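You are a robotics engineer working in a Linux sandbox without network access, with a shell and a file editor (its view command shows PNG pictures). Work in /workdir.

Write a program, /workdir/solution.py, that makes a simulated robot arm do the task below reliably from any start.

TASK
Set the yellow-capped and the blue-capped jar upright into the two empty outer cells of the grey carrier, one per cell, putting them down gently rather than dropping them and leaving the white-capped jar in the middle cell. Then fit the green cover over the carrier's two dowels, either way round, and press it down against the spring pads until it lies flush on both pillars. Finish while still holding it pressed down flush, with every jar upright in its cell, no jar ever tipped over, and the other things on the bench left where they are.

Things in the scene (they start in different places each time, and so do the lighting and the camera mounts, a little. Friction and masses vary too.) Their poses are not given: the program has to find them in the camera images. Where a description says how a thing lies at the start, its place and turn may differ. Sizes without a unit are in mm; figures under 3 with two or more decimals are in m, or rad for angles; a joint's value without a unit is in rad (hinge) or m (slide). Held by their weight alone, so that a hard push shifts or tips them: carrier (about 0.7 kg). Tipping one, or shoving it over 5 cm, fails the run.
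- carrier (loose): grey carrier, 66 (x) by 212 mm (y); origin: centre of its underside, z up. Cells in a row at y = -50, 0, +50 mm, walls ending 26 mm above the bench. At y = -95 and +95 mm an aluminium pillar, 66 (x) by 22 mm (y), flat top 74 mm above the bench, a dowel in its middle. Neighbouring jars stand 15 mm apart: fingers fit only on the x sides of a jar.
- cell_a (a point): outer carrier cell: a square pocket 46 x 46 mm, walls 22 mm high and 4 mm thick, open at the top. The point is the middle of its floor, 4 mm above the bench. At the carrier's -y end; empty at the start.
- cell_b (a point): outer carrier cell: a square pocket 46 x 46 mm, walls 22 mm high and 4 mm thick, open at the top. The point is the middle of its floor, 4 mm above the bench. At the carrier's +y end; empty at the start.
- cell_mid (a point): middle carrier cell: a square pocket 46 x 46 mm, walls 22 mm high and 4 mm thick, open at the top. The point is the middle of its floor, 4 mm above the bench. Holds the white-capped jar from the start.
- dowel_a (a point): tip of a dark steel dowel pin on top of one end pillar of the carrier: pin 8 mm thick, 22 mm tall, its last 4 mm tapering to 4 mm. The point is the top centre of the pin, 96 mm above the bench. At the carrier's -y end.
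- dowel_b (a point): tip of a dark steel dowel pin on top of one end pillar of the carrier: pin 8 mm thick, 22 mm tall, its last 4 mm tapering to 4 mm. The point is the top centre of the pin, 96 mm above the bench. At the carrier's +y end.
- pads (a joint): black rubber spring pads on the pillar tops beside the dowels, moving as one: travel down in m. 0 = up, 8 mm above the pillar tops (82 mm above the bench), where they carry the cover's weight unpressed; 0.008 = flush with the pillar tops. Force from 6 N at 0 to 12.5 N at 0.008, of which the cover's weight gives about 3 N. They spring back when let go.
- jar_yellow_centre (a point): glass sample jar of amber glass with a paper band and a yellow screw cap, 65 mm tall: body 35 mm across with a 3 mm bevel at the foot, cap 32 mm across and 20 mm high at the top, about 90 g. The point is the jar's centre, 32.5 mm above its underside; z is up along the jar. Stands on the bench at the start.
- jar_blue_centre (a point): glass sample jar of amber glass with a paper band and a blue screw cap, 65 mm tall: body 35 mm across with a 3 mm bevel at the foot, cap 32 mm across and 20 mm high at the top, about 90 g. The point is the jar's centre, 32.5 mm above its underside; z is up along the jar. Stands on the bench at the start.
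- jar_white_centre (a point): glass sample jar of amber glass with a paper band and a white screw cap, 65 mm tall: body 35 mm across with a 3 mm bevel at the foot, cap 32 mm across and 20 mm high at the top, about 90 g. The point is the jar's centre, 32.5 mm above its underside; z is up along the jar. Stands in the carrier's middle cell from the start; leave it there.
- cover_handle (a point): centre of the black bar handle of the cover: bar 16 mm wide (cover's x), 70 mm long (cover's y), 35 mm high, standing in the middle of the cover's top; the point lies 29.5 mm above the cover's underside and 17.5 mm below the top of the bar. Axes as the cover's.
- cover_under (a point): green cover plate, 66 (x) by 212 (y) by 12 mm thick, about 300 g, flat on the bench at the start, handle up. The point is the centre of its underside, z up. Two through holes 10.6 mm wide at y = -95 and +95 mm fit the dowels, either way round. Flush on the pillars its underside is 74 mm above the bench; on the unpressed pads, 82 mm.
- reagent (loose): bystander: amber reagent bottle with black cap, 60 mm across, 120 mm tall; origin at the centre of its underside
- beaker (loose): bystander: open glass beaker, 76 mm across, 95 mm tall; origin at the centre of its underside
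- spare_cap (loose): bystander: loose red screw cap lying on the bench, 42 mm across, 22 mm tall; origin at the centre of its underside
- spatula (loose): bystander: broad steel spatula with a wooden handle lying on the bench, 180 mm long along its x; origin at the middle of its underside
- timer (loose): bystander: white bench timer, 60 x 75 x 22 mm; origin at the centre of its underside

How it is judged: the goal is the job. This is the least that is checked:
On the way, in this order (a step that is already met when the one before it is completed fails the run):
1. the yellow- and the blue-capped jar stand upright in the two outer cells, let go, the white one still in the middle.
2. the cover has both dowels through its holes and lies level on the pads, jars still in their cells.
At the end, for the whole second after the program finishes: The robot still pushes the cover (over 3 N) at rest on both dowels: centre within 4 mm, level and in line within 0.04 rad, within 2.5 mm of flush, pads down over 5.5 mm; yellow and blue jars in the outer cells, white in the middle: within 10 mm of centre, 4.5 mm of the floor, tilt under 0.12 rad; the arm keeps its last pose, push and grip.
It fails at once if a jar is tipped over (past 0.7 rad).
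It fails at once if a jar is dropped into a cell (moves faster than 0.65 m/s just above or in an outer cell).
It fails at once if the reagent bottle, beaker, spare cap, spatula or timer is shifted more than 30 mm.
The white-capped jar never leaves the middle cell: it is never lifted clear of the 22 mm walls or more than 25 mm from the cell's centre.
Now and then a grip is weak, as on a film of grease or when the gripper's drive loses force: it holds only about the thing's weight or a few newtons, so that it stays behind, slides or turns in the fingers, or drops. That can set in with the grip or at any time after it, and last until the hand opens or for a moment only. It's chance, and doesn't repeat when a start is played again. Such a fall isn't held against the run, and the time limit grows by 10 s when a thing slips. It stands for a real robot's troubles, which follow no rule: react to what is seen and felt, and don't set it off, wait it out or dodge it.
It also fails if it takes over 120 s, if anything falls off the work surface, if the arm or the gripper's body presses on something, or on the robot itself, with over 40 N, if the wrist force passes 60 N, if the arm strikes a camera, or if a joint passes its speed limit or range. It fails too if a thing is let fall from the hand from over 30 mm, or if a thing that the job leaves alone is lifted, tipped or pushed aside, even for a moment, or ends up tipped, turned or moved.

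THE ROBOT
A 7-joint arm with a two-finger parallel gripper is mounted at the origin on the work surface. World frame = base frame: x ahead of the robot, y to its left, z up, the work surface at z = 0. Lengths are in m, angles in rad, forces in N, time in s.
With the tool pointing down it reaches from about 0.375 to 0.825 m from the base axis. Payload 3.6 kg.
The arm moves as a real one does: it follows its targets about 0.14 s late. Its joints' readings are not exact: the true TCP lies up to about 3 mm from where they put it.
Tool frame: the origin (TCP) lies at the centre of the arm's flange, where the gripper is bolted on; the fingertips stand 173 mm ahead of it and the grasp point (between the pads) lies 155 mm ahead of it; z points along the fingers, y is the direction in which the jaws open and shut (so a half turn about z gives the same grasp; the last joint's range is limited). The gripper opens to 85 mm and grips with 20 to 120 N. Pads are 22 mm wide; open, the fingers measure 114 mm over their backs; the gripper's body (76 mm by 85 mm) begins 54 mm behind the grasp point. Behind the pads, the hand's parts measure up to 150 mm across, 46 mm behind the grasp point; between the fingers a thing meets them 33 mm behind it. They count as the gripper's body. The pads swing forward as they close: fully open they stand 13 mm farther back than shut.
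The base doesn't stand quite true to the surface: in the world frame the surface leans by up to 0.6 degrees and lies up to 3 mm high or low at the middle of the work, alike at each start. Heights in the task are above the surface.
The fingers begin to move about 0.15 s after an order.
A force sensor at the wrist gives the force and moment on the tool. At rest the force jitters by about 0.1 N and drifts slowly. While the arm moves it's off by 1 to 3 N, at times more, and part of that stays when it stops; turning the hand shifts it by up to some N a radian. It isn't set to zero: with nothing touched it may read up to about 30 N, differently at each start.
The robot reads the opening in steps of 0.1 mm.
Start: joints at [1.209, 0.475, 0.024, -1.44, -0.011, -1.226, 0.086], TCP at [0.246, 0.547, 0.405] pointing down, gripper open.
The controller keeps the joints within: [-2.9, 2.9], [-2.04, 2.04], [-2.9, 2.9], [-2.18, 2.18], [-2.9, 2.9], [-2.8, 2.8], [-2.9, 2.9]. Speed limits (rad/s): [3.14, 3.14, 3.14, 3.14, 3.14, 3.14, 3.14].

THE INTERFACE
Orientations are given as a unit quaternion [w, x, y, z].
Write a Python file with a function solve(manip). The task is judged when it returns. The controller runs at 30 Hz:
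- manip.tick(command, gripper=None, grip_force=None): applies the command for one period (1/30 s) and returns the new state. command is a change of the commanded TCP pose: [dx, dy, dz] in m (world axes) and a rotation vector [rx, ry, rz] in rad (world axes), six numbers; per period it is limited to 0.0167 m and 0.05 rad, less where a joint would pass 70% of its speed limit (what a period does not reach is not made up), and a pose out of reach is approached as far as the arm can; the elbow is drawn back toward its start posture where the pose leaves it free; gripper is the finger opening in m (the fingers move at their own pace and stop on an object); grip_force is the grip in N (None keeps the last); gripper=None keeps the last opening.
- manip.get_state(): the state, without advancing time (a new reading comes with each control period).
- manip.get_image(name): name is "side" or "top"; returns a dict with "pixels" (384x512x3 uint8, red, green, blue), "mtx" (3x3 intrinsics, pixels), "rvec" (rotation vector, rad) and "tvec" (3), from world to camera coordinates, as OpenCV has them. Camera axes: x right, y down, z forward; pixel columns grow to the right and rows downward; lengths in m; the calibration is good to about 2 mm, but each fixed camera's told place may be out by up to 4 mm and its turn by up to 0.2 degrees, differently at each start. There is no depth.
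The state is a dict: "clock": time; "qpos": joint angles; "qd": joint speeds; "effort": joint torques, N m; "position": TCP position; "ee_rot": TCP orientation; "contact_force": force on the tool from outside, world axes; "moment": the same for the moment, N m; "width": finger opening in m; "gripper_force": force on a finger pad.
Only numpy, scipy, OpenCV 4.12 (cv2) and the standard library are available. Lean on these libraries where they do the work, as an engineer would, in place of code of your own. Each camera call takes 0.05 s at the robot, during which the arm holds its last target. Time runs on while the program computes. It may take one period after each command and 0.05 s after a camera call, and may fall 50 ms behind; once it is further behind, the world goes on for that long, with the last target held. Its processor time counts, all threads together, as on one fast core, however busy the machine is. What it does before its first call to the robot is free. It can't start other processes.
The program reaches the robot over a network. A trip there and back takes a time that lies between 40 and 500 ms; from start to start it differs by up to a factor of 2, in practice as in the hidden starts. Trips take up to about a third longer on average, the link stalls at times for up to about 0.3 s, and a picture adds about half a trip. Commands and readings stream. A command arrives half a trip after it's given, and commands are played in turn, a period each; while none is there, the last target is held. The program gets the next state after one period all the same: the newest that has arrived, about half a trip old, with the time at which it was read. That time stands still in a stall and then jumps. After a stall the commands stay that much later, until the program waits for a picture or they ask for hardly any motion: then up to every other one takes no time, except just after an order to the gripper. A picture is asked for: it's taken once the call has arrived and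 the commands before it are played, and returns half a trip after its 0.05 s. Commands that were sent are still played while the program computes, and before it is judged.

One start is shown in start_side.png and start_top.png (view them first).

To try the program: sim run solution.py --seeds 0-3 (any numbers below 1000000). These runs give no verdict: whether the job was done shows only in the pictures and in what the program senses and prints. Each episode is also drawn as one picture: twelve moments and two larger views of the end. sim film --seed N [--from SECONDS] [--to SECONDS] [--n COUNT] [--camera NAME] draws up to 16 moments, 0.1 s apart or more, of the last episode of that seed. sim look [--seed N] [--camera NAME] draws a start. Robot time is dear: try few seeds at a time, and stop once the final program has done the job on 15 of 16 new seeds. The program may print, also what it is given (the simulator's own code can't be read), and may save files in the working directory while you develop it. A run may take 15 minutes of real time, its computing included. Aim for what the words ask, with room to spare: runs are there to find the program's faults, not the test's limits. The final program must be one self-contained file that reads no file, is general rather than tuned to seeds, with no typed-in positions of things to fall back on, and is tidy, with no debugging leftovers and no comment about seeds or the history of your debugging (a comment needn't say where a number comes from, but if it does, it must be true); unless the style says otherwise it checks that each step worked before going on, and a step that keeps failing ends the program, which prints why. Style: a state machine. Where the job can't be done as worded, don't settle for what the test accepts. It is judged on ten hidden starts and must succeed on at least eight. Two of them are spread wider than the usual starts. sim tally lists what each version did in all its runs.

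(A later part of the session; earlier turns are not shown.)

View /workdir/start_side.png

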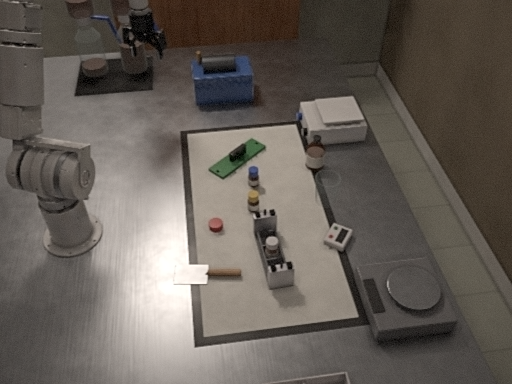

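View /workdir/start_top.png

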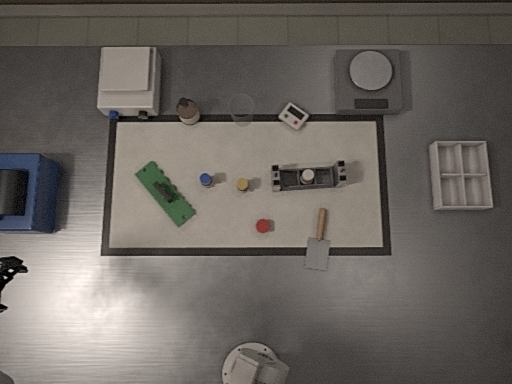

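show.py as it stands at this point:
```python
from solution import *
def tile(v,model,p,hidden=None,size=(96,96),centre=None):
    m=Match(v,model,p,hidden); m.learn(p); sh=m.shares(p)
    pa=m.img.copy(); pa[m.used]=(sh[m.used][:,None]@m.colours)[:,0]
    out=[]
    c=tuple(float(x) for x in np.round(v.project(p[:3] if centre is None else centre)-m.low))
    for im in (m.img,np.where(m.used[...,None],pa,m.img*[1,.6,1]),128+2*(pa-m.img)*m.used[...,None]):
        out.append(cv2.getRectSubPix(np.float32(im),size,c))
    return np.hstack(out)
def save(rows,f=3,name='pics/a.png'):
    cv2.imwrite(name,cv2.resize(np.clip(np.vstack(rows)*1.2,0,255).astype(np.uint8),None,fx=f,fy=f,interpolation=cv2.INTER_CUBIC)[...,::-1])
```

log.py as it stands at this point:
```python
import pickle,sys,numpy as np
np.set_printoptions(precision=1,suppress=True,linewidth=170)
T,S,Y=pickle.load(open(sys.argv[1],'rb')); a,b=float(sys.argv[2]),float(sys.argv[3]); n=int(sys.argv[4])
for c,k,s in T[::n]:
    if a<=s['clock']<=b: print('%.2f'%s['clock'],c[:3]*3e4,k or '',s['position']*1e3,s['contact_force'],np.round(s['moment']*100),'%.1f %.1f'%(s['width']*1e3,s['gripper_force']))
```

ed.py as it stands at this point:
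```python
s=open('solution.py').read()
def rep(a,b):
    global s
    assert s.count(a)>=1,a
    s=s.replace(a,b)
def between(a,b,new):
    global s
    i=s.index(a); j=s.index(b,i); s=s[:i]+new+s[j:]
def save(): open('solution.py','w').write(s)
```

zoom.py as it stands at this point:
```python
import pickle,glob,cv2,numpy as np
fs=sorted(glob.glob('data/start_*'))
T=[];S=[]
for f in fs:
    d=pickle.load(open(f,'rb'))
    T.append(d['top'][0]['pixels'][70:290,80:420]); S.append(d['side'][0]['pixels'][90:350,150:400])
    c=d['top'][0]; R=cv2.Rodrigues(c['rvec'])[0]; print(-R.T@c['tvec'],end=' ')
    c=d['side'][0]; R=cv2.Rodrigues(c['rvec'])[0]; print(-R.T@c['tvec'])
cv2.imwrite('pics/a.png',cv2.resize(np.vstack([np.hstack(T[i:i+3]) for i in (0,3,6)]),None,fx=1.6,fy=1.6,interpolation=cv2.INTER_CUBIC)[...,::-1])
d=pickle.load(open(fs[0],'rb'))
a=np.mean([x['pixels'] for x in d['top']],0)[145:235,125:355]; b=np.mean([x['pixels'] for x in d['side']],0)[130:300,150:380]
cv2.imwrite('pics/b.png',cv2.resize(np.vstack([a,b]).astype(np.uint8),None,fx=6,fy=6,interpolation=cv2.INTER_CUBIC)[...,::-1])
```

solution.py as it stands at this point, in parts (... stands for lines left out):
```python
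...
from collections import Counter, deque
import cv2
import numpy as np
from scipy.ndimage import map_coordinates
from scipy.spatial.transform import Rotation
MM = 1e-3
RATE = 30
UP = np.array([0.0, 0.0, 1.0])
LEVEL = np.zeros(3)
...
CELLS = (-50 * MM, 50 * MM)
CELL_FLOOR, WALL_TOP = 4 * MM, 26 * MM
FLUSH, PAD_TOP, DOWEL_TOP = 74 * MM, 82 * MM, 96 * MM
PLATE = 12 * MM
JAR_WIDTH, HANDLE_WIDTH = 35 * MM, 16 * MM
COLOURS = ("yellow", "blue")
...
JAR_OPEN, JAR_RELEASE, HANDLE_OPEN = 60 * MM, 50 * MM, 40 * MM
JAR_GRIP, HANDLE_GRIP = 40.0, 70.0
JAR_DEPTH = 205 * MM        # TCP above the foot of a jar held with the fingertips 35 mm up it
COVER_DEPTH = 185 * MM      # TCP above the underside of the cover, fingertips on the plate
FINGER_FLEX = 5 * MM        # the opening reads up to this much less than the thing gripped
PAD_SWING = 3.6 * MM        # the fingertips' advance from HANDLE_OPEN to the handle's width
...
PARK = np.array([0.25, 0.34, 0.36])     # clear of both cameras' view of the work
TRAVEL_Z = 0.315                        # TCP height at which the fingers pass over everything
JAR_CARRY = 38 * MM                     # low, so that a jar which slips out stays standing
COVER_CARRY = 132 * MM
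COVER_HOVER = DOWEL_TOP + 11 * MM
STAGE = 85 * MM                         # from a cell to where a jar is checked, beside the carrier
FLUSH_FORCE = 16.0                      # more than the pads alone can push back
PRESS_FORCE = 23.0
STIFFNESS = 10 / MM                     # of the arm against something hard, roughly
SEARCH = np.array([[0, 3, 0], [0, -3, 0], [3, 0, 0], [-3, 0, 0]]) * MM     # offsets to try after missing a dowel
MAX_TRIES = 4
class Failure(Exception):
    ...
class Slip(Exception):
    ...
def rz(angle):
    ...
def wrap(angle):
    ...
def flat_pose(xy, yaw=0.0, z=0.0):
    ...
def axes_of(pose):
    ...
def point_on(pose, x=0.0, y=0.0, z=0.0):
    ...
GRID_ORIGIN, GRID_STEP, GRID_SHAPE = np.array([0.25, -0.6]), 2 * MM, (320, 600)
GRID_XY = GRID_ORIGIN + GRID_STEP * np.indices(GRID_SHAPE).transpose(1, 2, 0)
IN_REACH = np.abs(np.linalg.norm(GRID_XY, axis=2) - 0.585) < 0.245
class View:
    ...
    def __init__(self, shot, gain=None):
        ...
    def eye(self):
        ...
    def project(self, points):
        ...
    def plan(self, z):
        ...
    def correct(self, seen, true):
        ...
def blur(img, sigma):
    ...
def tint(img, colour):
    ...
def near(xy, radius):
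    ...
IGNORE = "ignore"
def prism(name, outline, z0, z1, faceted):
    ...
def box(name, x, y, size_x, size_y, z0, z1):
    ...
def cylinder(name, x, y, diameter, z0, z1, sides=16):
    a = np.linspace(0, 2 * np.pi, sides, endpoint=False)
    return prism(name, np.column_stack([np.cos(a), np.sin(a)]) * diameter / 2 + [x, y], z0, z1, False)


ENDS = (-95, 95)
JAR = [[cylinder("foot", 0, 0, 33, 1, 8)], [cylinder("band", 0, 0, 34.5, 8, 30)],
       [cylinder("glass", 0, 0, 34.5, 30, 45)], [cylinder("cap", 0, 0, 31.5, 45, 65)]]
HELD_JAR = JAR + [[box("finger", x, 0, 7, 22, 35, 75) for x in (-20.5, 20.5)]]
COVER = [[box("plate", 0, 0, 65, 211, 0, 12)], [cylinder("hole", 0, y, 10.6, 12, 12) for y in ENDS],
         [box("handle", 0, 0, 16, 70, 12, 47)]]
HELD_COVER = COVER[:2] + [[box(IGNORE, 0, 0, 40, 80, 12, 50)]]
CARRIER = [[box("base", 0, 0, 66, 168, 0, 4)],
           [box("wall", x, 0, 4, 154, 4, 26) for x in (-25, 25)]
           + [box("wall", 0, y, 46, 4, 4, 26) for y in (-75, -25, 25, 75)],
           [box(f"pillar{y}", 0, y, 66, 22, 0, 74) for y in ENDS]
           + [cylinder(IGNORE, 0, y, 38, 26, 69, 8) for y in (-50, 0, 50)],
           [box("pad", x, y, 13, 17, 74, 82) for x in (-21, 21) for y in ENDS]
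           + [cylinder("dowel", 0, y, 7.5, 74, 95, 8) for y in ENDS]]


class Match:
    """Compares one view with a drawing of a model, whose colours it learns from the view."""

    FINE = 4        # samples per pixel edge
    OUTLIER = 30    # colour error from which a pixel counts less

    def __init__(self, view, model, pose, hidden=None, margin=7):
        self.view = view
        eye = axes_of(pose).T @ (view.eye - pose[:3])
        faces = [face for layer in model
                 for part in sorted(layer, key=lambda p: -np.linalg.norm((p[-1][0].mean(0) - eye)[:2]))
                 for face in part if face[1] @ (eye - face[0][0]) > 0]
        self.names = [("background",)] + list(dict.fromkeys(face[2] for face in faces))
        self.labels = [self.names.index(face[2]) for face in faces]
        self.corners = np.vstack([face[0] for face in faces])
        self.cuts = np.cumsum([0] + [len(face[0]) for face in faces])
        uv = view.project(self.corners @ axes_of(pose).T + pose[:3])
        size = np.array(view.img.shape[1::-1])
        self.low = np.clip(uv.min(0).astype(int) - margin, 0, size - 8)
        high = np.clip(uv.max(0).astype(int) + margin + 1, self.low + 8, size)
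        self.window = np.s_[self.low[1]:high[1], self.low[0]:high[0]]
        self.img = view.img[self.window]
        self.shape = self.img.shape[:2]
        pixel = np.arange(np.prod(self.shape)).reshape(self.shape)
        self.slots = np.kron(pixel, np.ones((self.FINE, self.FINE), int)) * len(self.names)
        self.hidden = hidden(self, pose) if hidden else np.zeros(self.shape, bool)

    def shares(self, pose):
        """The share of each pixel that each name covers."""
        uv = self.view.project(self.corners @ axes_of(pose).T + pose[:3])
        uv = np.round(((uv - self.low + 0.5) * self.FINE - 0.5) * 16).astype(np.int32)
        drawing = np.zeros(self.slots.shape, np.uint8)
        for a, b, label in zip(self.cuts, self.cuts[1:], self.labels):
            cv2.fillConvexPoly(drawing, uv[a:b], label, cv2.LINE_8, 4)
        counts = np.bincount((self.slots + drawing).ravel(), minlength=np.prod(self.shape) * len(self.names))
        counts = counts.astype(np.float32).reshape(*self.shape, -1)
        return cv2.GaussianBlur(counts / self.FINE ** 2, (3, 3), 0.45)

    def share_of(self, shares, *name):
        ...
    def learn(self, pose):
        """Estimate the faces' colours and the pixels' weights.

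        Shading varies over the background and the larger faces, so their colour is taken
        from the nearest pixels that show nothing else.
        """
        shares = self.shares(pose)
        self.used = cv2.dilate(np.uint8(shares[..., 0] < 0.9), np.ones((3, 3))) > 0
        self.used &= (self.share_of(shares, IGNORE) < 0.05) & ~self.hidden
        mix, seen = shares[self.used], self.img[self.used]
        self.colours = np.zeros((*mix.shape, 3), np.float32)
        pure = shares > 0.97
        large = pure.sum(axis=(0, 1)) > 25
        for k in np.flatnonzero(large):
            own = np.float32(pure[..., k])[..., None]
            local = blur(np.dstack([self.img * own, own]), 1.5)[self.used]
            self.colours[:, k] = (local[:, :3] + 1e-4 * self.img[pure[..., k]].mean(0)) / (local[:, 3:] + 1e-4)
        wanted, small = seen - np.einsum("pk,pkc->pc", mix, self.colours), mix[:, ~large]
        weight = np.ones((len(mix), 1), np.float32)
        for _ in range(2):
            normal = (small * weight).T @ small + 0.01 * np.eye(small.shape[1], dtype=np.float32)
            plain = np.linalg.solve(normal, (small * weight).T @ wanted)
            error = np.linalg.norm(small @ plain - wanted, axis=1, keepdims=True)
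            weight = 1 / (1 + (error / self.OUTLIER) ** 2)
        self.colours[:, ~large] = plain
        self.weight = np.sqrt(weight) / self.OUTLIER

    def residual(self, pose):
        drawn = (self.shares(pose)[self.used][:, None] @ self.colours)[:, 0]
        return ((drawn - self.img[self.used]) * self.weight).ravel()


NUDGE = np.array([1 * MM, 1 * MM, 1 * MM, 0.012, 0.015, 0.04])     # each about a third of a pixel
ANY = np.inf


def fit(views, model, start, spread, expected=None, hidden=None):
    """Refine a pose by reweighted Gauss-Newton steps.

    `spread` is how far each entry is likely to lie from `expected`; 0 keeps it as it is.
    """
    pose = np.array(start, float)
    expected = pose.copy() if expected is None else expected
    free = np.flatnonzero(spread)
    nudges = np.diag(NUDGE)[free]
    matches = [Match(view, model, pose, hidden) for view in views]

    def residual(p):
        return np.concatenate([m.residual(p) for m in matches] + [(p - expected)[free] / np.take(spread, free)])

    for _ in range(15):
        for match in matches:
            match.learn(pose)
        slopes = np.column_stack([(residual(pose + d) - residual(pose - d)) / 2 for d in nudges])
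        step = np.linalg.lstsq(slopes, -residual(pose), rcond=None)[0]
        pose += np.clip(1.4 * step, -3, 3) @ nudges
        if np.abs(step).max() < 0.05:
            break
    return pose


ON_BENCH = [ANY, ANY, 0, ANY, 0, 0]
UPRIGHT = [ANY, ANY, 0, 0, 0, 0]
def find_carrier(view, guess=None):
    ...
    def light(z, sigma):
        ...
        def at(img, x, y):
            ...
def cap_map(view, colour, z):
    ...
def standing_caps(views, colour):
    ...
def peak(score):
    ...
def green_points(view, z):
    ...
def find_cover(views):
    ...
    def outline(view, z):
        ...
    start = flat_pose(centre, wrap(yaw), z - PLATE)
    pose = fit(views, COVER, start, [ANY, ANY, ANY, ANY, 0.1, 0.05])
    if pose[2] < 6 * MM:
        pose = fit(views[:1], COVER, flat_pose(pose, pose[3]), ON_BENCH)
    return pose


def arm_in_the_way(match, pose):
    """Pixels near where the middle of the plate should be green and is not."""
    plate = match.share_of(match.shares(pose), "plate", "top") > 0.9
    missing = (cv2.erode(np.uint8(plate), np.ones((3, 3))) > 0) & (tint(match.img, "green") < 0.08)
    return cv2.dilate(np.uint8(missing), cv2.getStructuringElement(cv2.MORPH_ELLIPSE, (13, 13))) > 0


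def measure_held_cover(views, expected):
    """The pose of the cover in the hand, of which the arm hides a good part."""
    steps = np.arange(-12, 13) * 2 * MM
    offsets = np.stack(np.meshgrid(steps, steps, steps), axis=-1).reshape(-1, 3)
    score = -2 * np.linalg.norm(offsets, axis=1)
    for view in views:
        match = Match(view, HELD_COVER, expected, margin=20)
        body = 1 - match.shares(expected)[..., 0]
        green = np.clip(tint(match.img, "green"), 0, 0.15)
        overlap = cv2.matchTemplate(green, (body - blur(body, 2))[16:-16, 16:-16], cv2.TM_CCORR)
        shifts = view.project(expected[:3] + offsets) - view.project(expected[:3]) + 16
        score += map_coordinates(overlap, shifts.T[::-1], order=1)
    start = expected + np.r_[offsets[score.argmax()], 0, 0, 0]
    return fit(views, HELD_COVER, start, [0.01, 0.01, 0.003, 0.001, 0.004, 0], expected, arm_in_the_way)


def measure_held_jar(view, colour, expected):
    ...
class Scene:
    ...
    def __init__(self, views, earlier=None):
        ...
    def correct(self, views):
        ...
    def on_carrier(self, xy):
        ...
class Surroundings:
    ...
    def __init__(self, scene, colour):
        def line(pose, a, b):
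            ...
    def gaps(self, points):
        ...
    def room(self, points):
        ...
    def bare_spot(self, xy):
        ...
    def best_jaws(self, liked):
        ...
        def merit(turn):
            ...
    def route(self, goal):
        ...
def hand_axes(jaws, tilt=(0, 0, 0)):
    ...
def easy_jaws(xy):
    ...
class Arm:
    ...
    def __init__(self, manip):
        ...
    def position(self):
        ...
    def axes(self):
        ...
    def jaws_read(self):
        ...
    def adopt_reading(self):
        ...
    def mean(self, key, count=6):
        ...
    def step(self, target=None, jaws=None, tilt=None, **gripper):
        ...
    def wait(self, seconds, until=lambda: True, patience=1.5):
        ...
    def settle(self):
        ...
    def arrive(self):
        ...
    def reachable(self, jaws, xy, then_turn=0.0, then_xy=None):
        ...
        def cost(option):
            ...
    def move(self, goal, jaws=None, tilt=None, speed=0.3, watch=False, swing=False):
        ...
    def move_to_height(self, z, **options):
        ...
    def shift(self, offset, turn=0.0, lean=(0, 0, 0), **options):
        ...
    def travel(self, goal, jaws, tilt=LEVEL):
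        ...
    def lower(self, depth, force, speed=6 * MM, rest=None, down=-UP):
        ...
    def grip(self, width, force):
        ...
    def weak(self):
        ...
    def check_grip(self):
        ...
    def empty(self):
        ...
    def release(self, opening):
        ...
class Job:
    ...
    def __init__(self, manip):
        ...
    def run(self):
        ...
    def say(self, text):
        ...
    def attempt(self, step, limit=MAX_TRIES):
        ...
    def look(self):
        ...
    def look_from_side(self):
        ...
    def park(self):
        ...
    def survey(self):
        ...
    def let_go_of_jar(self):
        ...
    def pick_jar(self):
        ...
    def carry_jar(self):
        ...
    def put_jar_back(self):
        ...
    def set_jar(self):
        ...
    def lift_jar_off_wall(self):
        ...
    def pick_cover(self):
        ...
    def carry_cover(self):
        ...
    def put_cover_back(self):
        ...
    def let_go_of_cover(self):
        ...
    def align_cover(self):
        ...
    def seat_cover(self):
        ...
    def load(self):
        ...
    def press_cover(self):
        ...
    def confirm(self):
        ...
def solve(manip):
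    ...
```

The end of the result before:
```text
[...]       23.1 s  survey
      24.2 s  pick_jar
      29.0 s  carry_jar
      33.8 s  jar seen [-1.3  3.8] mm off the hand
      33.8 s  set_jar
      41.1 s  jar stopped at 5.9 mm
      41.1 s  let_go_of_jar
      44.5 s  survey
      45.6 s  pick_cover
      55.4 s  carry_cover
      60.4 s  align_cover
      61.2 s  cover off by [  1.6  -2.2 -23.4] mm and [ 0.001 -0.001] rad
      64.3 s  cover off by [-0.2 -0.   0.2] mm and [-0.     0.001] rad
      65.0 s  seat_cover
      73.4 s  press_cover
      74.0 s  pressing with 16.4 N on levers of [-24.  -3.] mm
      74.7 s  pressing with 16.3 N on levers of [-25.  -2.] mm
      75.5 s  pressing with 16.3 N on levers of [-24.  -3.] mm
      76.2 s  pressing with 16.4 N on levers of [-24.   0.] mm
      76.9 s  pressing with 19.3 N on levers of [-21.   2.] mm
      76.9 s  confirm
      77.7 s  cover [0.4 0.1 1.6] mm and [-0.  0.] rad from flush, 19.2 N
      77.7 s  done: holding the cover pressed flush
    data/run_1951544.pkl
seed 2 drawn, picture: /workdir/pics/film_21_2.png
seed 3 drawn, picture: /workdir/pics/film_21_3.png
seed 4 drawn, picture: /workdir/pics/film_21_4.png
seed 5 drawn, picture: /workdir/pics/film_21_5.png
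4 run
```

```bash
cd /workdir; cat > t10.py <<'E'
from show import *
import pickle,sys
np.set_printoptions(precision=1,suppress=True,linewidth=170)
def cases(f):
    T,S,Y=pickle.load(open(f,'rb')); sc=None
    for i,(n,d,s,tag) in enumerate(S):
        if tag=='survey' and n=='side': sc=Scene([View(S[i-1][1]),View(d)],sc)
        if n=='side' and (tag=='align_cover' or tag.startswith('cover off') or tag=='confirm'):
            V=[View(S[i-1][1],sc.gains[0]),View(d,sc.gains[1])]; sc.correct(V)
            y=Rotation.from_quat(s['ee_rot'],scalar_first=True).apply([0,1,0])
            yield V,flat_pose(s['position'],sc.carrier[3]+wrap(np.arctan2(y[1],y[0])-sc.carrier[3]),s['position'][2]-COVER_DEPTH),sc,tag
if __name__=='__main__':
    rows=[]
    for V,e,sc,tag in list(cases(sys.argv[1]))[:5]:
        p=measure_held_cover(V,e); print(sc.carrier*1e3,(p-e)*1e3)
        rows.append(np.hstack([tile(v,HELD_COVER,p,arm_in_the_way,(80,64),point_on(p,y=-.03)) for v in V]))
    save(rows,4)
E
python3 t10.py data/run_1964195.pkl; python3 log.py data/run_1964195.pkl 47 59 10; python3 log.py data/run_1964195.pkl 96 100 3
```

View /workdir/pics/a.png

```text
[ 514.  -244.9    0.    68.7    0.     0. ] [-0.4 -1.  -2.3  1.1 -3.   0. ]
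[ 514.  -244.9    0.    68.7    0.     0. ] [-0.6 -3.4  0.5  0.4 -2.9  0. ]
[ 514.  -244.9    0.    68.7    0.     0. ] [ 0.2  0.2 -4.5  0.6 -1.1  0. ]
[ 514.  -244.9    0.    68.7    0.     0. ] [-0.4 -1.9 -1.3  0.4 -2.2  0. ]
[ 514.  -244.9    0.    68.7    0.     0. ] [-0.7 -3.5  0.6  0.3 -4.7  0. ]
47.69 [ 87.4 -37.4 -13.9]  [257.6 324.7 359. ] [ 5.3 -0.1  0.2] [-0. -6. -5.] 50.0 0.0
48.02 [172.5 -99.7 -28.4]  [269.5 319.2 357.1] [4.4 0.8 0. ] [ 2. -4. -4.] 40.0 0.0
48.36 [ 186.4 -152.4  -34.7]  [316.2 295.9 349.2] [ 5.5  0.9 -0.3] [ 1. -6. -3.] 40.0 0.0
48.69 [ 143.9 -157.5  -32.6]  [377.8 252.2 338.4] [ 4.9 -0.1 -0.3] [ 0. -8. -3.] 40.0 0.0
49.02 [  80.9 -107.7  -22.2]  [432.9 198.7 327. ] [ 5.5 -1.1 -1.1] [-1. -9. -2.] 40.0 0.0
49.36 [ 11.6 -16.8  -3.5]  [469.7 151.9 318. ] [ 4.9 -0.2 -0.1] [-2. -9.  0.] 40.0 0.0
49.69 [0. 0. 0.]  [483.4 132.7 314.2] [ 5.7 -1.5  0.5] [-6. -9.  0.] 40.0 0.0
50.02 [0. 0. 0.]  [485.1 135.3 313. ] [ 5.5 -1.   0.2] [-2. -8.  1.] 40.0 0.0
50.36 [0. 0. 0.]  [484.1 135.  313.8] [ 5.6 -1.   0.2] [-2. -7.  1.] 40.0 0.0
50.69 [ -12.5   24.8 -126.4]  [483.8 134.8 313.9] [ 5.6 -1.1  0.2] [-2. -7. -0.] 40.0 0.0
51.02 [ -12.5   24.8 -126.4]  [482.2 137.6 300.7] [ 5.8 -1.   0.9] [-2. -7.  0.] 40.0 0.0
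51.36 [  0.    0.  -97.3]  [477.5 147.1 250.6] [ 5.5 -1.2 -0.2] [-1. -6.  1.] 40.0 0.0
51.69 [  0.    0.  -71.1]  [476.6 149.4 226.9] [ 6.  -0.9  1.1] [-2. -7.  0.] 40.0 0.0
52.02 [0. 0. 0.]  [476.4 149.2 193.8] [ 5.4 -1.1  0.1] [-2. -7.  0.] 40.0 0.0
52.36 [0. 0. 0.]  [476.4 149.4 189.9] [ 5.7 -1.1  0.1] [-2. -8.  1.] 40.0 0.0
52.69 [0. 0. 0.]  [476.4 149.3 189.3] [ 5.8 -1.1  0.2] [-2. -7.  1.] 40.0 0.0
53.02 [0. 0. 0.]  [476.4 149.2 188.8] [ 5.5 -1.   0.4] [-2. -7.  0.] 40.0 0.0
53.36 [ 0.  0. -6.]  [476.5 149.3 189.6] [ 5.7 -0.8  0.5] [-1. -7.  1.] 40.0 0.0
53.69 [ 0.   0.  -1.8]  [476.5 149.3 189. ] [ 5.6 -1.1  0. ] [-2. -7.  1.] 40.0 0.0
54.02 [ 0.   0.  -1.4]  [476.6 149.3 188.6] [ 5.6 -1.2  0.2] [-2. -7.  0.] 40.0 0.0
54.36 [ 0.   0.  -1.2]  [476.6 149.3 188.2] [ 5.8 -1.3  0.3] [-2. -7.  0.] 40.0 0.0
54.69 [ 0.   0.  -2.3]  [476.6 149.3 187.6] [ 5.9 -1.2  0.4] [-2. -7.  0.] 40.0 0.0
55.02 [ 0.   0.  -3.2]  [476.5 149.3 186.6] [ 5.4 -1.1  0.3] [-2. -7.  1.] 40.0 0.0
55.36 [ 0.   0.  -3.1]  [476.5 149.3 185.5] [ 5.6 -1.   0.6] [-2. -7.  0.] 40.0 0.0
55.69 [ 0.   0.  -3.1]  [476.5 149.3 184.4] [ 5.7 -1.   0.4] [-2. -7.  1.] 40.0 0.0
56.02 [ 0.   0.  -3.2]  [476.5 149.3 183.3] [ 5.8 -1.1  0.6] [-2. -7.  0.] 40.0 0.0
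56.36 [ 0.   0.  -3.1]  [476.5 149.3 182.3] [ 5.5 -1.3  0.4] [-2. -7.  0.] 40.0 0.0
56.69 [ 0.   0.  -3.2]  [476.5 149.3 181.2] [ 6.  -1.4  0.4] [-2. -8.  1.] 40.0 0.0
57.02 [ 0.   0.  11.2]  [476.5 149.3 180.8] [ 3.1 -1.3 11.7] [-30.  48.  -6.] 40.0 5.7
57.36 [0. 0. 0.]  [476.  148.9 182.3] [ 5.8 -1.1 -0. ] [-2. -7.  1.] 40.0 0.0
57.69 [0. 0. 0.]  [475.9 149.  185. ] [ 6.1 -1.4  0.1] [-2. -7.  1.] 40.0 0.0
58.02 [0. 0. 0.]  [476.2 149.2 185.6] [ 5.5 -1.3  0.2] [-2. -8.  1.] 40.0 0.0
58.35 [0. 0. 0.]  [476.4 149.3 185.8] [ 5.8 -1.2  0.4] [-2. -8.  0.] 40.0 0.0
58.69 [0. 0. 0.]  [476.7 149.8 186.2] [ 6.3 -1.8  0.8] [-31. -10.   1.] 15.0 69.7
96.04 [0. 0. 0.]  [476.6 147.6 184.6] [ 6.1 -1.   0.2] [-2. -8.  1.] 40.0 0.0
96.14 [0. 0. 0.]  [476.6 147.6 184.6] [ 5.6 -1.2  0.2] [-1. -8.  1.] 29.2 0.0
96.24 [0. 0. 0.]  [476.8 147.9 185. ] [ 6.  -0.6  4.3] [-67. -13.   1.] 15.1 70.7
96.34 [0. 0. 0.]  [476.7 148.  185. ] [ 6.1 -0.4  4.6] [-19. -11.   8.] 15.1 69.7
96.44 [0. 0. 0.]  [476.7 148.  185. ] [ 5.8 -0.5  4.7] [-12.  -6.  10.] 15.1 69.7
96.54 [0. 0. 0.]  [476.7 148.  185. ] [ 5.9 -0.9  5. ] [-19.  -9.  13.] 15.1 69.8
96.64 [ 0.   0.  24.5]  [476.7 148.  185. ] [ 5.6 -0.9  5.7] [-21.  -9.  12.] 15.1 69.8
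96.74 [ 0.   0.  52.6]  [476.7 148.  185. ] [ 5.9 -0.8  6. ] [-22. -10.  12.] 15.1 69.9
96.84 [ 0.   0.  52.6]  [476.8 148.1 185. ] [ 5.8 -0.5  6.3] [-23. -10.  11.] 15.1 69.9
96.94 [ 0.   0.  24.5]  [476.7 147.9 185.3] [ 6.3 -0.9 -3.4] [  0. -12.  -0.] 15.1 68.7
97.03 [ 0.   0.  55.9]  [476.2 147.  187.9] [ 6.5 -1.7 -2.9] [ -8. -10.   0.] 15.1 68.7
97.14 [  0.    0.  144.4]  [475.3 147.  192.9] [ 5.8 -0.8 -2.6] [-2. -6.  1.] 15.1 68.7
97.24 [  0.    0.  201.7]  [475.5 146.9 197.1] [ 5.4 -0.7 -2.5] [ -1. -10.   0.] 15.1 68.7
97.34 [  0.    0.  227.8]  [476.1 146.7 201.1] [ 6.  -1.8 -4.2] [-3. -9.  1.] 15.1 68.7
97.44 [  0.    0.  222.5]  [476.2 147.  210.8] [ 4.8 -0.8 -3.3] [-2. -7.  0.] 15.1 68.7
97.54 [  0.    0.  186.1]  [476.3 147.2 227. ] [ 5.8  0.2 -3.4] [-2. -8.  1.] 15.1 68.7
97.64 [  0.    0.  118.4]  [476.4 147.4 247.6] [ 6.2 -0.7 -3.1] [-2. -8. -0.] 15.1 68.7
97.74 [ 0.   0.  19.4]  [476.4 147.4 269.7] [ 7.5 -0.6 -3.7] [-2. -8. -0.] 15.1 68.7
97.84 [  4.5 -47.    0. ]  [476.4 147.4 290.2] [ 6.  -1.2 -2.9] [-3. -7.  1.] 15.1 68.7
97.94 [  9.3 -98.    0. ]  [476.3 147.4 306.1] [ 6.7 -0.5 -2.1] [-1. -7.  1.] 15.1 68.8
98.04 [  13.6 -143.2    0. ]  [476.4 147.2 314.3] [ 5.9 -1.2 -2. ] [-2. -8.  1.] 15.1 68.8
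98.14 [  17.3 -182.4    0. ]  [476.  146.7 316.2] [ 5.8 -1.2 -3.2] [ 0. -7.  1.] 15.1 68.8
98.24 [  20.5 -215.8    0. ]  [476.4 143.6 317. ] [ 4.6  1.1 -3. ] [26.  2.  2.] 15.1 68.8
98.34 [  23.1 -243.2    0. ]  [479.2 130.7 317.9] [ 5.7 -0.4 -3.3] [ 2. -8.  1.] 15.1 68.7
98.44 [  25.1 -264.8    0. ]  [481.2 113.7 317.9] [ 6.2 -0.7 -2.8] [ 2. -6.  2.] 15.5 38.9
98.54 [0. 0. 0.]  [482.8  93.1 317.8] [ 5.3 -1.5 -2.5] [ 1. -6.  1.] 15.5 31.6
98.64 [-1.7 18.2  0. ]  [484.6  69.9 318.7] [ 5.  -0.5 -0.5] [ 1. -7.  2.] 15.4 11.3
98.74 [-10.6 111.6   0. ]  [485.8  44.4 319.1] [ 6.2 -1.6  0.3] [-3. -7.  2.] 0.7 0.0
98.84 [-16.8 177.    0. ]  [485.9  24.1 319.3] [ 2.6 -5.5  1.8] [-28.  14.   1.] 0.0 0.0
98.94 [-20.3 214.4   0. ]  [486.5  27.4 318. ] [ 5.3 -1.6 -0.1] [-1. -9.  2.] 0.0 0.0
99.04 [-21.2 223.8   0. ]  [487.1  32.5 317.5] [ 5.  -3.3  0.8] [-15.  -7.   2.] 0.0 0.0
99.14 [-19.4 205.1   0. ]  [487.6  47.3 316.5] [ 6.  -1.1 -0.5] [-5. -9.  3.] 0.0 0.0
99.24 [-15.  158.3   0. ]  [486.1  66.9 316.1] [ 7.1 -1.8  0.9] [-4. -7.  2.] 0.0 0.0
99.34 [-7.9 83.6  0. ]  [483.6  88.8 316.3] [ 5.9 -0.6  0.5] [-2. -7.  2.] 0.0 0.0
99.44 [ 0.   0.  -9.5]  [481.  110.5 316.5] [ 5.9 -1.   0.8] [-1. -7.  1.] 0.0 0.0
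99.54 [  0.    0.  -59.9]  [477.5 130.5 316. ] [ 5.5 -0.5  0.9] [ 0. -8.  1.] 0.0 0.0
99.64 [  0.    0.  -98.7]  [475.2 143.8 315.8] [ 5.4 -0.6  0.4] [ 1. -6.  1.] 0.0 0.0
99.74 [   0.     0.  -125.9]  [475.2 147.7 316.3] [ 5.9 -0.6  0.4] [ 1. -8.  1.] 0.0 0.0
99.84 [   0.     0.  -141.4]  [475.6 148.2 315.4] [ 5.2 -1.   1. ] [-3. -1.  0.] 0.0 0.0
99.94 [   0.     0.  -145.3]  [477.5 149.1 308.8] [ 6.2 -1.1  0.3] [ 1. -9.  1.] 0.0 0.0
```

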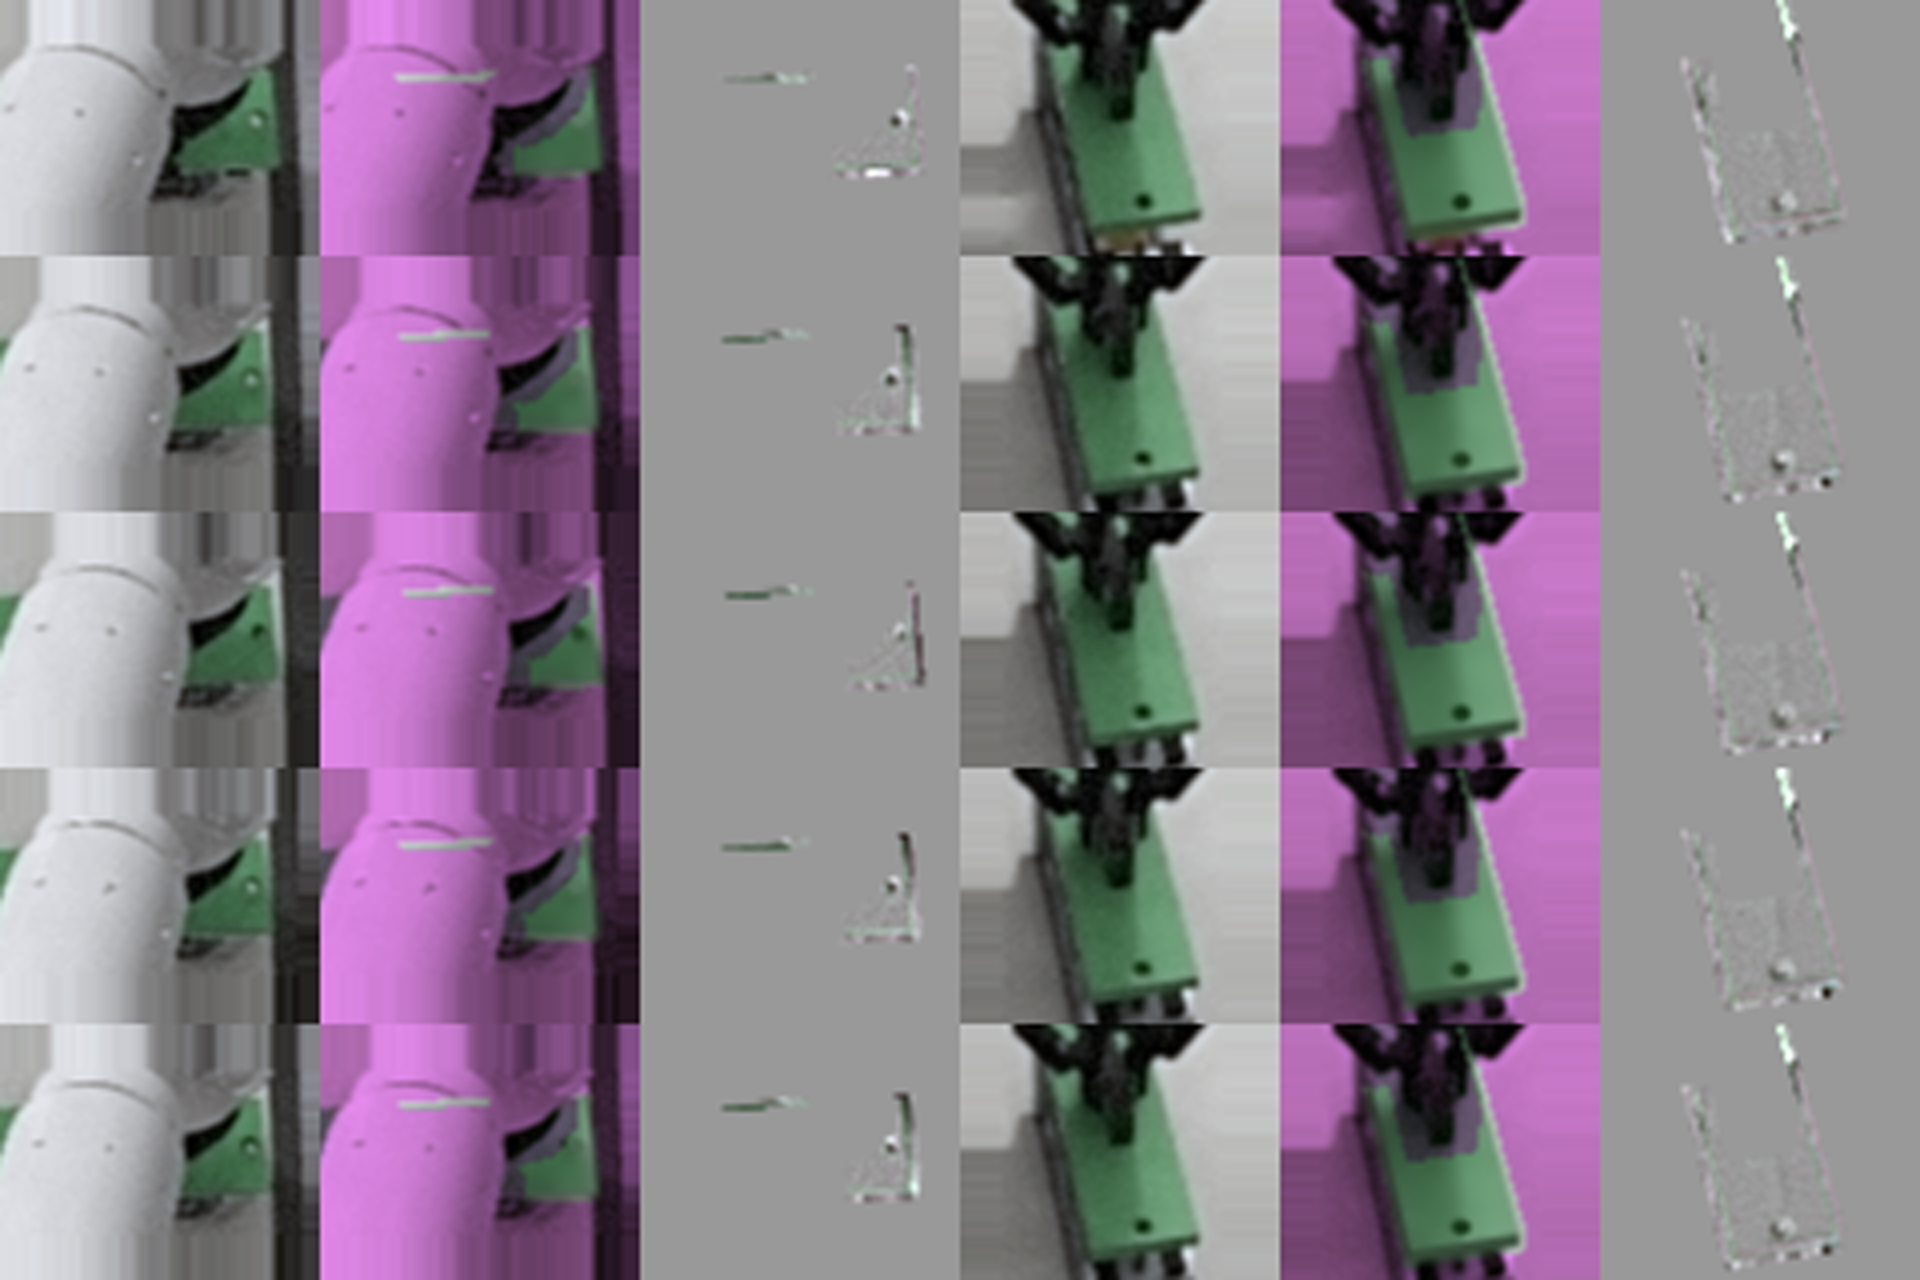

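```bash
cd /workdir; python3 - <<'E'
from ed import *
rep("    OUTLIER = 30    # colour error from which a pixel counts less\n","    OUTLIER = 30    # colour error from which a pixel counts less\n    SOFTNESS = 0.45     # the picture's blur, in pixels\n    CHANNELS = np.eye(3, dtype=np.float32)\n")
rep("pose, hidden=None, margin=7)","pose, margin=7)")
rep("        self.img = view.img[self.window]\n","        self.img = view.img[self.window] @ self.CHANNELS\n")
rep("self.hidden = hidden(self, pose) if hidden else np.zeros(self.shape, bool)\n","self.hidden = self.find_hidden(pose)\n\n    def find_hidden(self, pose):\n        return np.zeros(self.shape, bool)\n")
rep("cv2.GaussianBlur(counts / self.FINE ** 2, (3, 3), 0.45)","blur(counts / self.FINE ** 2, self.SOFTNESS)")
rep("        self.used = cv2.dilate(np.uint8(shares[..., 0] < 0.9)","        self.used = cv2.dilate(np.uint8(shares[..., 0] < 0.9)")
between("def arm_in_the_way","def measure_held_cover","")
rep("NUDGE = np.array",'''class HeldCoverMatch(Match):
    """Goes by greenness, which nothing grey beneath the cover can bias, and leaves out the arm."""

    SOFTNESS = 0.9
    CHANNELS = np.float32([[-1, 2, -1], [0.1, 0.1, 0.1], [0, 0, 0]]).T

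    @property
    def green(self):
        return tint(self.view.img[self.window], "green")

    def find_hidden(self, pose):
        shares = self.shares(pose)
        middle = self.share_of(shares, "plate", "top") + self.share_of(shares, IGNORE) > 0.9
        missing = (cv2.erode(np.uint8(middle), np.ones((3, 3))) > 0) & (self.green < 0.08)
        missing = cv2.morphologyEx(np.uint8(missing), cv2.MORPH_OPEN, np.ones((3, 3)))
        return cv2.dilate(missing, cv2.getStructuringElement(cv2.MORPH_ELLIPSE, (11, 11))) > 0


NUDGE = np.array''')
rep("expected=None, hidden=None)","expected=None, kind=Match)")
rep("[Match(view, model, pose, hidden) for","[kind(view, model, pose) for")
rep("match = Match(view, HELD_COVER, expected, margin=20)","match = HeldCoverMatch(view, HELD_COVER, expected, margin=20)")
rep('np.clip(tint(match.img, "green"), 0, 0.15)','np.clip(match.green, 0, 0.15)')
rep("expected, arm_in_the_way)","expected, HeldCoverMatch)")
save()
E
cat > t11.py <<'E'
from t10 import *
import glob, solution as S
C={f:list(cases(f)) for f in sorted(glob.glob('data/run_19*'))}
pickle.dump(C,open('data/cases.pk','wb'))
E
cat > t12.py <<'E'
from t10 import *
import glob, solution as S
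C=pickle.load(open('data/cases.pk','rb'))
D=[]
for f in sorted(glob.glob('data/start_*')):
    d=pickle.load(open(f,'rb')); V=[View(d['top'][0]),View(d['side'][0])]; D.append((V,find_cover(V)))
for soft,lum in((.9,.1),(.9,0),(1.2,0.03),(.7,.2),(.45,None)):
    HeldCoverMatch.SOFTNESS=soft; HeldCoverMatch.CHANNELS=np.eye(3,dtype=np.float32) if lum is None else np.float32([[-1,2,-1],[lum]*3,[0]*3]).T
    print('==',soft,lum)
    for i in(0,1):
        E=[(fit([V[i]],HELD_COVER,c,ON_BENCH,None,HeldCoverMatch)-fit([V[i]],COVER,c,ON_BENCH))[[0,1,3]]*1e3 for V,c in D]; print('static',np.mean(E,0),np.std(E,0))
    for f,L in C.items():
        print(f[-11:-4],*[(measure_held_cover(V,e)-e)[:3]*1e3 for V,e,sc,t in L[:5]])
E
export OMP_NUM_THREADS=1; python3 t11.py; python3 t12.py
```

```text
== 0.9 0.1
static [-0.1 -0.2 -1. ] [0.3 0.2 3.5]
static [-0.3 -1.  -0.3] [0.7 1.2 5.3]
1909328 [-0.7  1.1 -2.1] [-1.   1.4 -1.7] [-1.6  1.7 -0.9]
1911245 [ 1.1  0.8 -7.3] [ 1.   0.9 -7.9] [ 1.4  1.  -5.9]
1950666 [ 4.5  0.2 -0.1] [ 4.2  0.1 -0.3] [4.3 0.1 0.5]
1951341 [-3.8  0.9 -4.5] [-3.9  0.8 -5.2] [-3.6  0.6 -3.1]
1951544 [-1.6  2.  -1.7] [-1.7  2.1 -2. ] [-2.1  1.5  0.3]
1964195 [ 0.  -1.4 -2.4] [ 0.3 -1.  -2.7] [ 0.5 -0.5 -3.7] [ 0.5 -1.1 -2.3] [ 0.3 -0.9 -3. ]
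== 0.9 0
static [-0.3 -0.3 -0.8] [0.4 0.3 4.7]
static [-0.6 -1.9 -0.8] [0.9 1.5 7.5]
1909328 [-0.3  1.1 -2.6] [-1.   1.1 -1.9] [-1.6  1.5 -1.2]
1911245 [ 0.8  0.8 -6.9] [ 0.7  0.6 -8.1] [ 0.9  0.5 -6.9]
1950666 [ 4.3  0.  -1.2] [ 4.2 -0.1 -1. ] [ 4.2 -0.1 -0.3]
1951341 [-3.8  1.1 -4.9] [-3.8  0.9 -5.6] [-3.9  0.5 -3.9]
1951544 [-1.5  2.  -1.8] [-1.7  2.1 -2.3] [-1.8  1.4 -0.3]
1964195 [ 0.  -1.2 -1.9] [ 0.4 -0.8 -3. ] [ 0.5 -0.5 -3.4] [ 0.6 -0.9 -2.4] [ 0.3 -0.6 -3.1]
== 1.2 0.03
static [-0.5 -0.4 -1.1] [0.3 0.3 3.5]
static [-0.6 -2.2 -0.4] [0.8 1.4 7.6]
1909328 [-0.1  0.7 -3.7] [-1.1  1.  -3. ] [-1.7  1.3 -1.9]
1911245 [ 0.8  0.8 -7.1] [ 0.5  0.8 -8.2] [ 0.9  0.5 -6.8]
1950666 [ 4.3  0.  -1.3] [ 4.  -0.1 -1.7] [ 4.3  0.  -0.5]
1951341 [-3.9  0.7 -5.2] [-3.8  0.6 -5.9] [-3.7  0.4 -4.1]
1951544 [-1.6  1.9 -2. ] [-1.8  2.  -3. ] [-1.8  1.4 -1.6]
1964195 [ 0.1 -1.5 -2. ] [ 0.5 -0.9 -3. ] [ 0.5 -0.6 -3.4] [ 0.6 -1.1 -2.4] [ 0.5 -0.5 -3.1]
== 0.7 0.2
static [ 0.1 -0.  -0.7] [0.2 0.1 1.9]
static [-0.3 -0.1  0.2] [0.6 0.4 2.9]
1909328 [-1.7  1.5 -0.5] [-1.3  1.7 -1. ] [-1.7  1.8 -0.6]
1911245 [ 1.1  1.  -7.7] [ 1.1  0.8 -7.7] [ 1.4  1.  -5.8]
1950666 [4.5 0.2 0.4] [4.3 0.2 0.2] [4.2 0.  1.1]
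1951341 [-3.8  0.5 -3.8] [-3.9  0.6 -4.2] [-3.5  0.6 -1.4]
1951544 [-1.5  2.  -1.6] [-1.5  1.9 -1.7] [-2.2  1.5  0.6]
1964195 [-0.  -1.4 -2.4] [ 0.2 -1.7 -1.7] [ 0.7 -0.  -4.5] [ 0.5 -1.3 -1.8] [ 0.2 -1.4 -2.2]
== 0.45 None
static [0.  0.  0.1] [0.2 0.2 0.5]
static [-0.1  0.3  1.2] [0.3 0.2 2.2]
1909328 [-2.5  1.6  0.8] [-1.7  1.5 -0.3] [-1.9  1.7 -0.4]
1911245 [ 1.1  1.4 -8. ] [ 1.   1.1 -8.1] [ 1.3  1.4 -6.4]
1950666 [4.4 0.3 0.8] [4.2 0.3 0.5] [4.1 0.1 1.3]
1951341 [-3.7  0.4 -3.2] [-3.6  0.5 -3.6] [-3.3  0.5 -1.1]
1951544 [-1.6  2.1 -2. ] [-1.6  1.9 -1.4] [-1.6  1.7 -0.1]
1964195 [-0.2 -1.  -2.1] [-0.2 -3.4  0.3] [ 0.7  0.2 -5.1] [ 0.3 -1.8 -1.3] [-0.4 -3.5  0.3]
```

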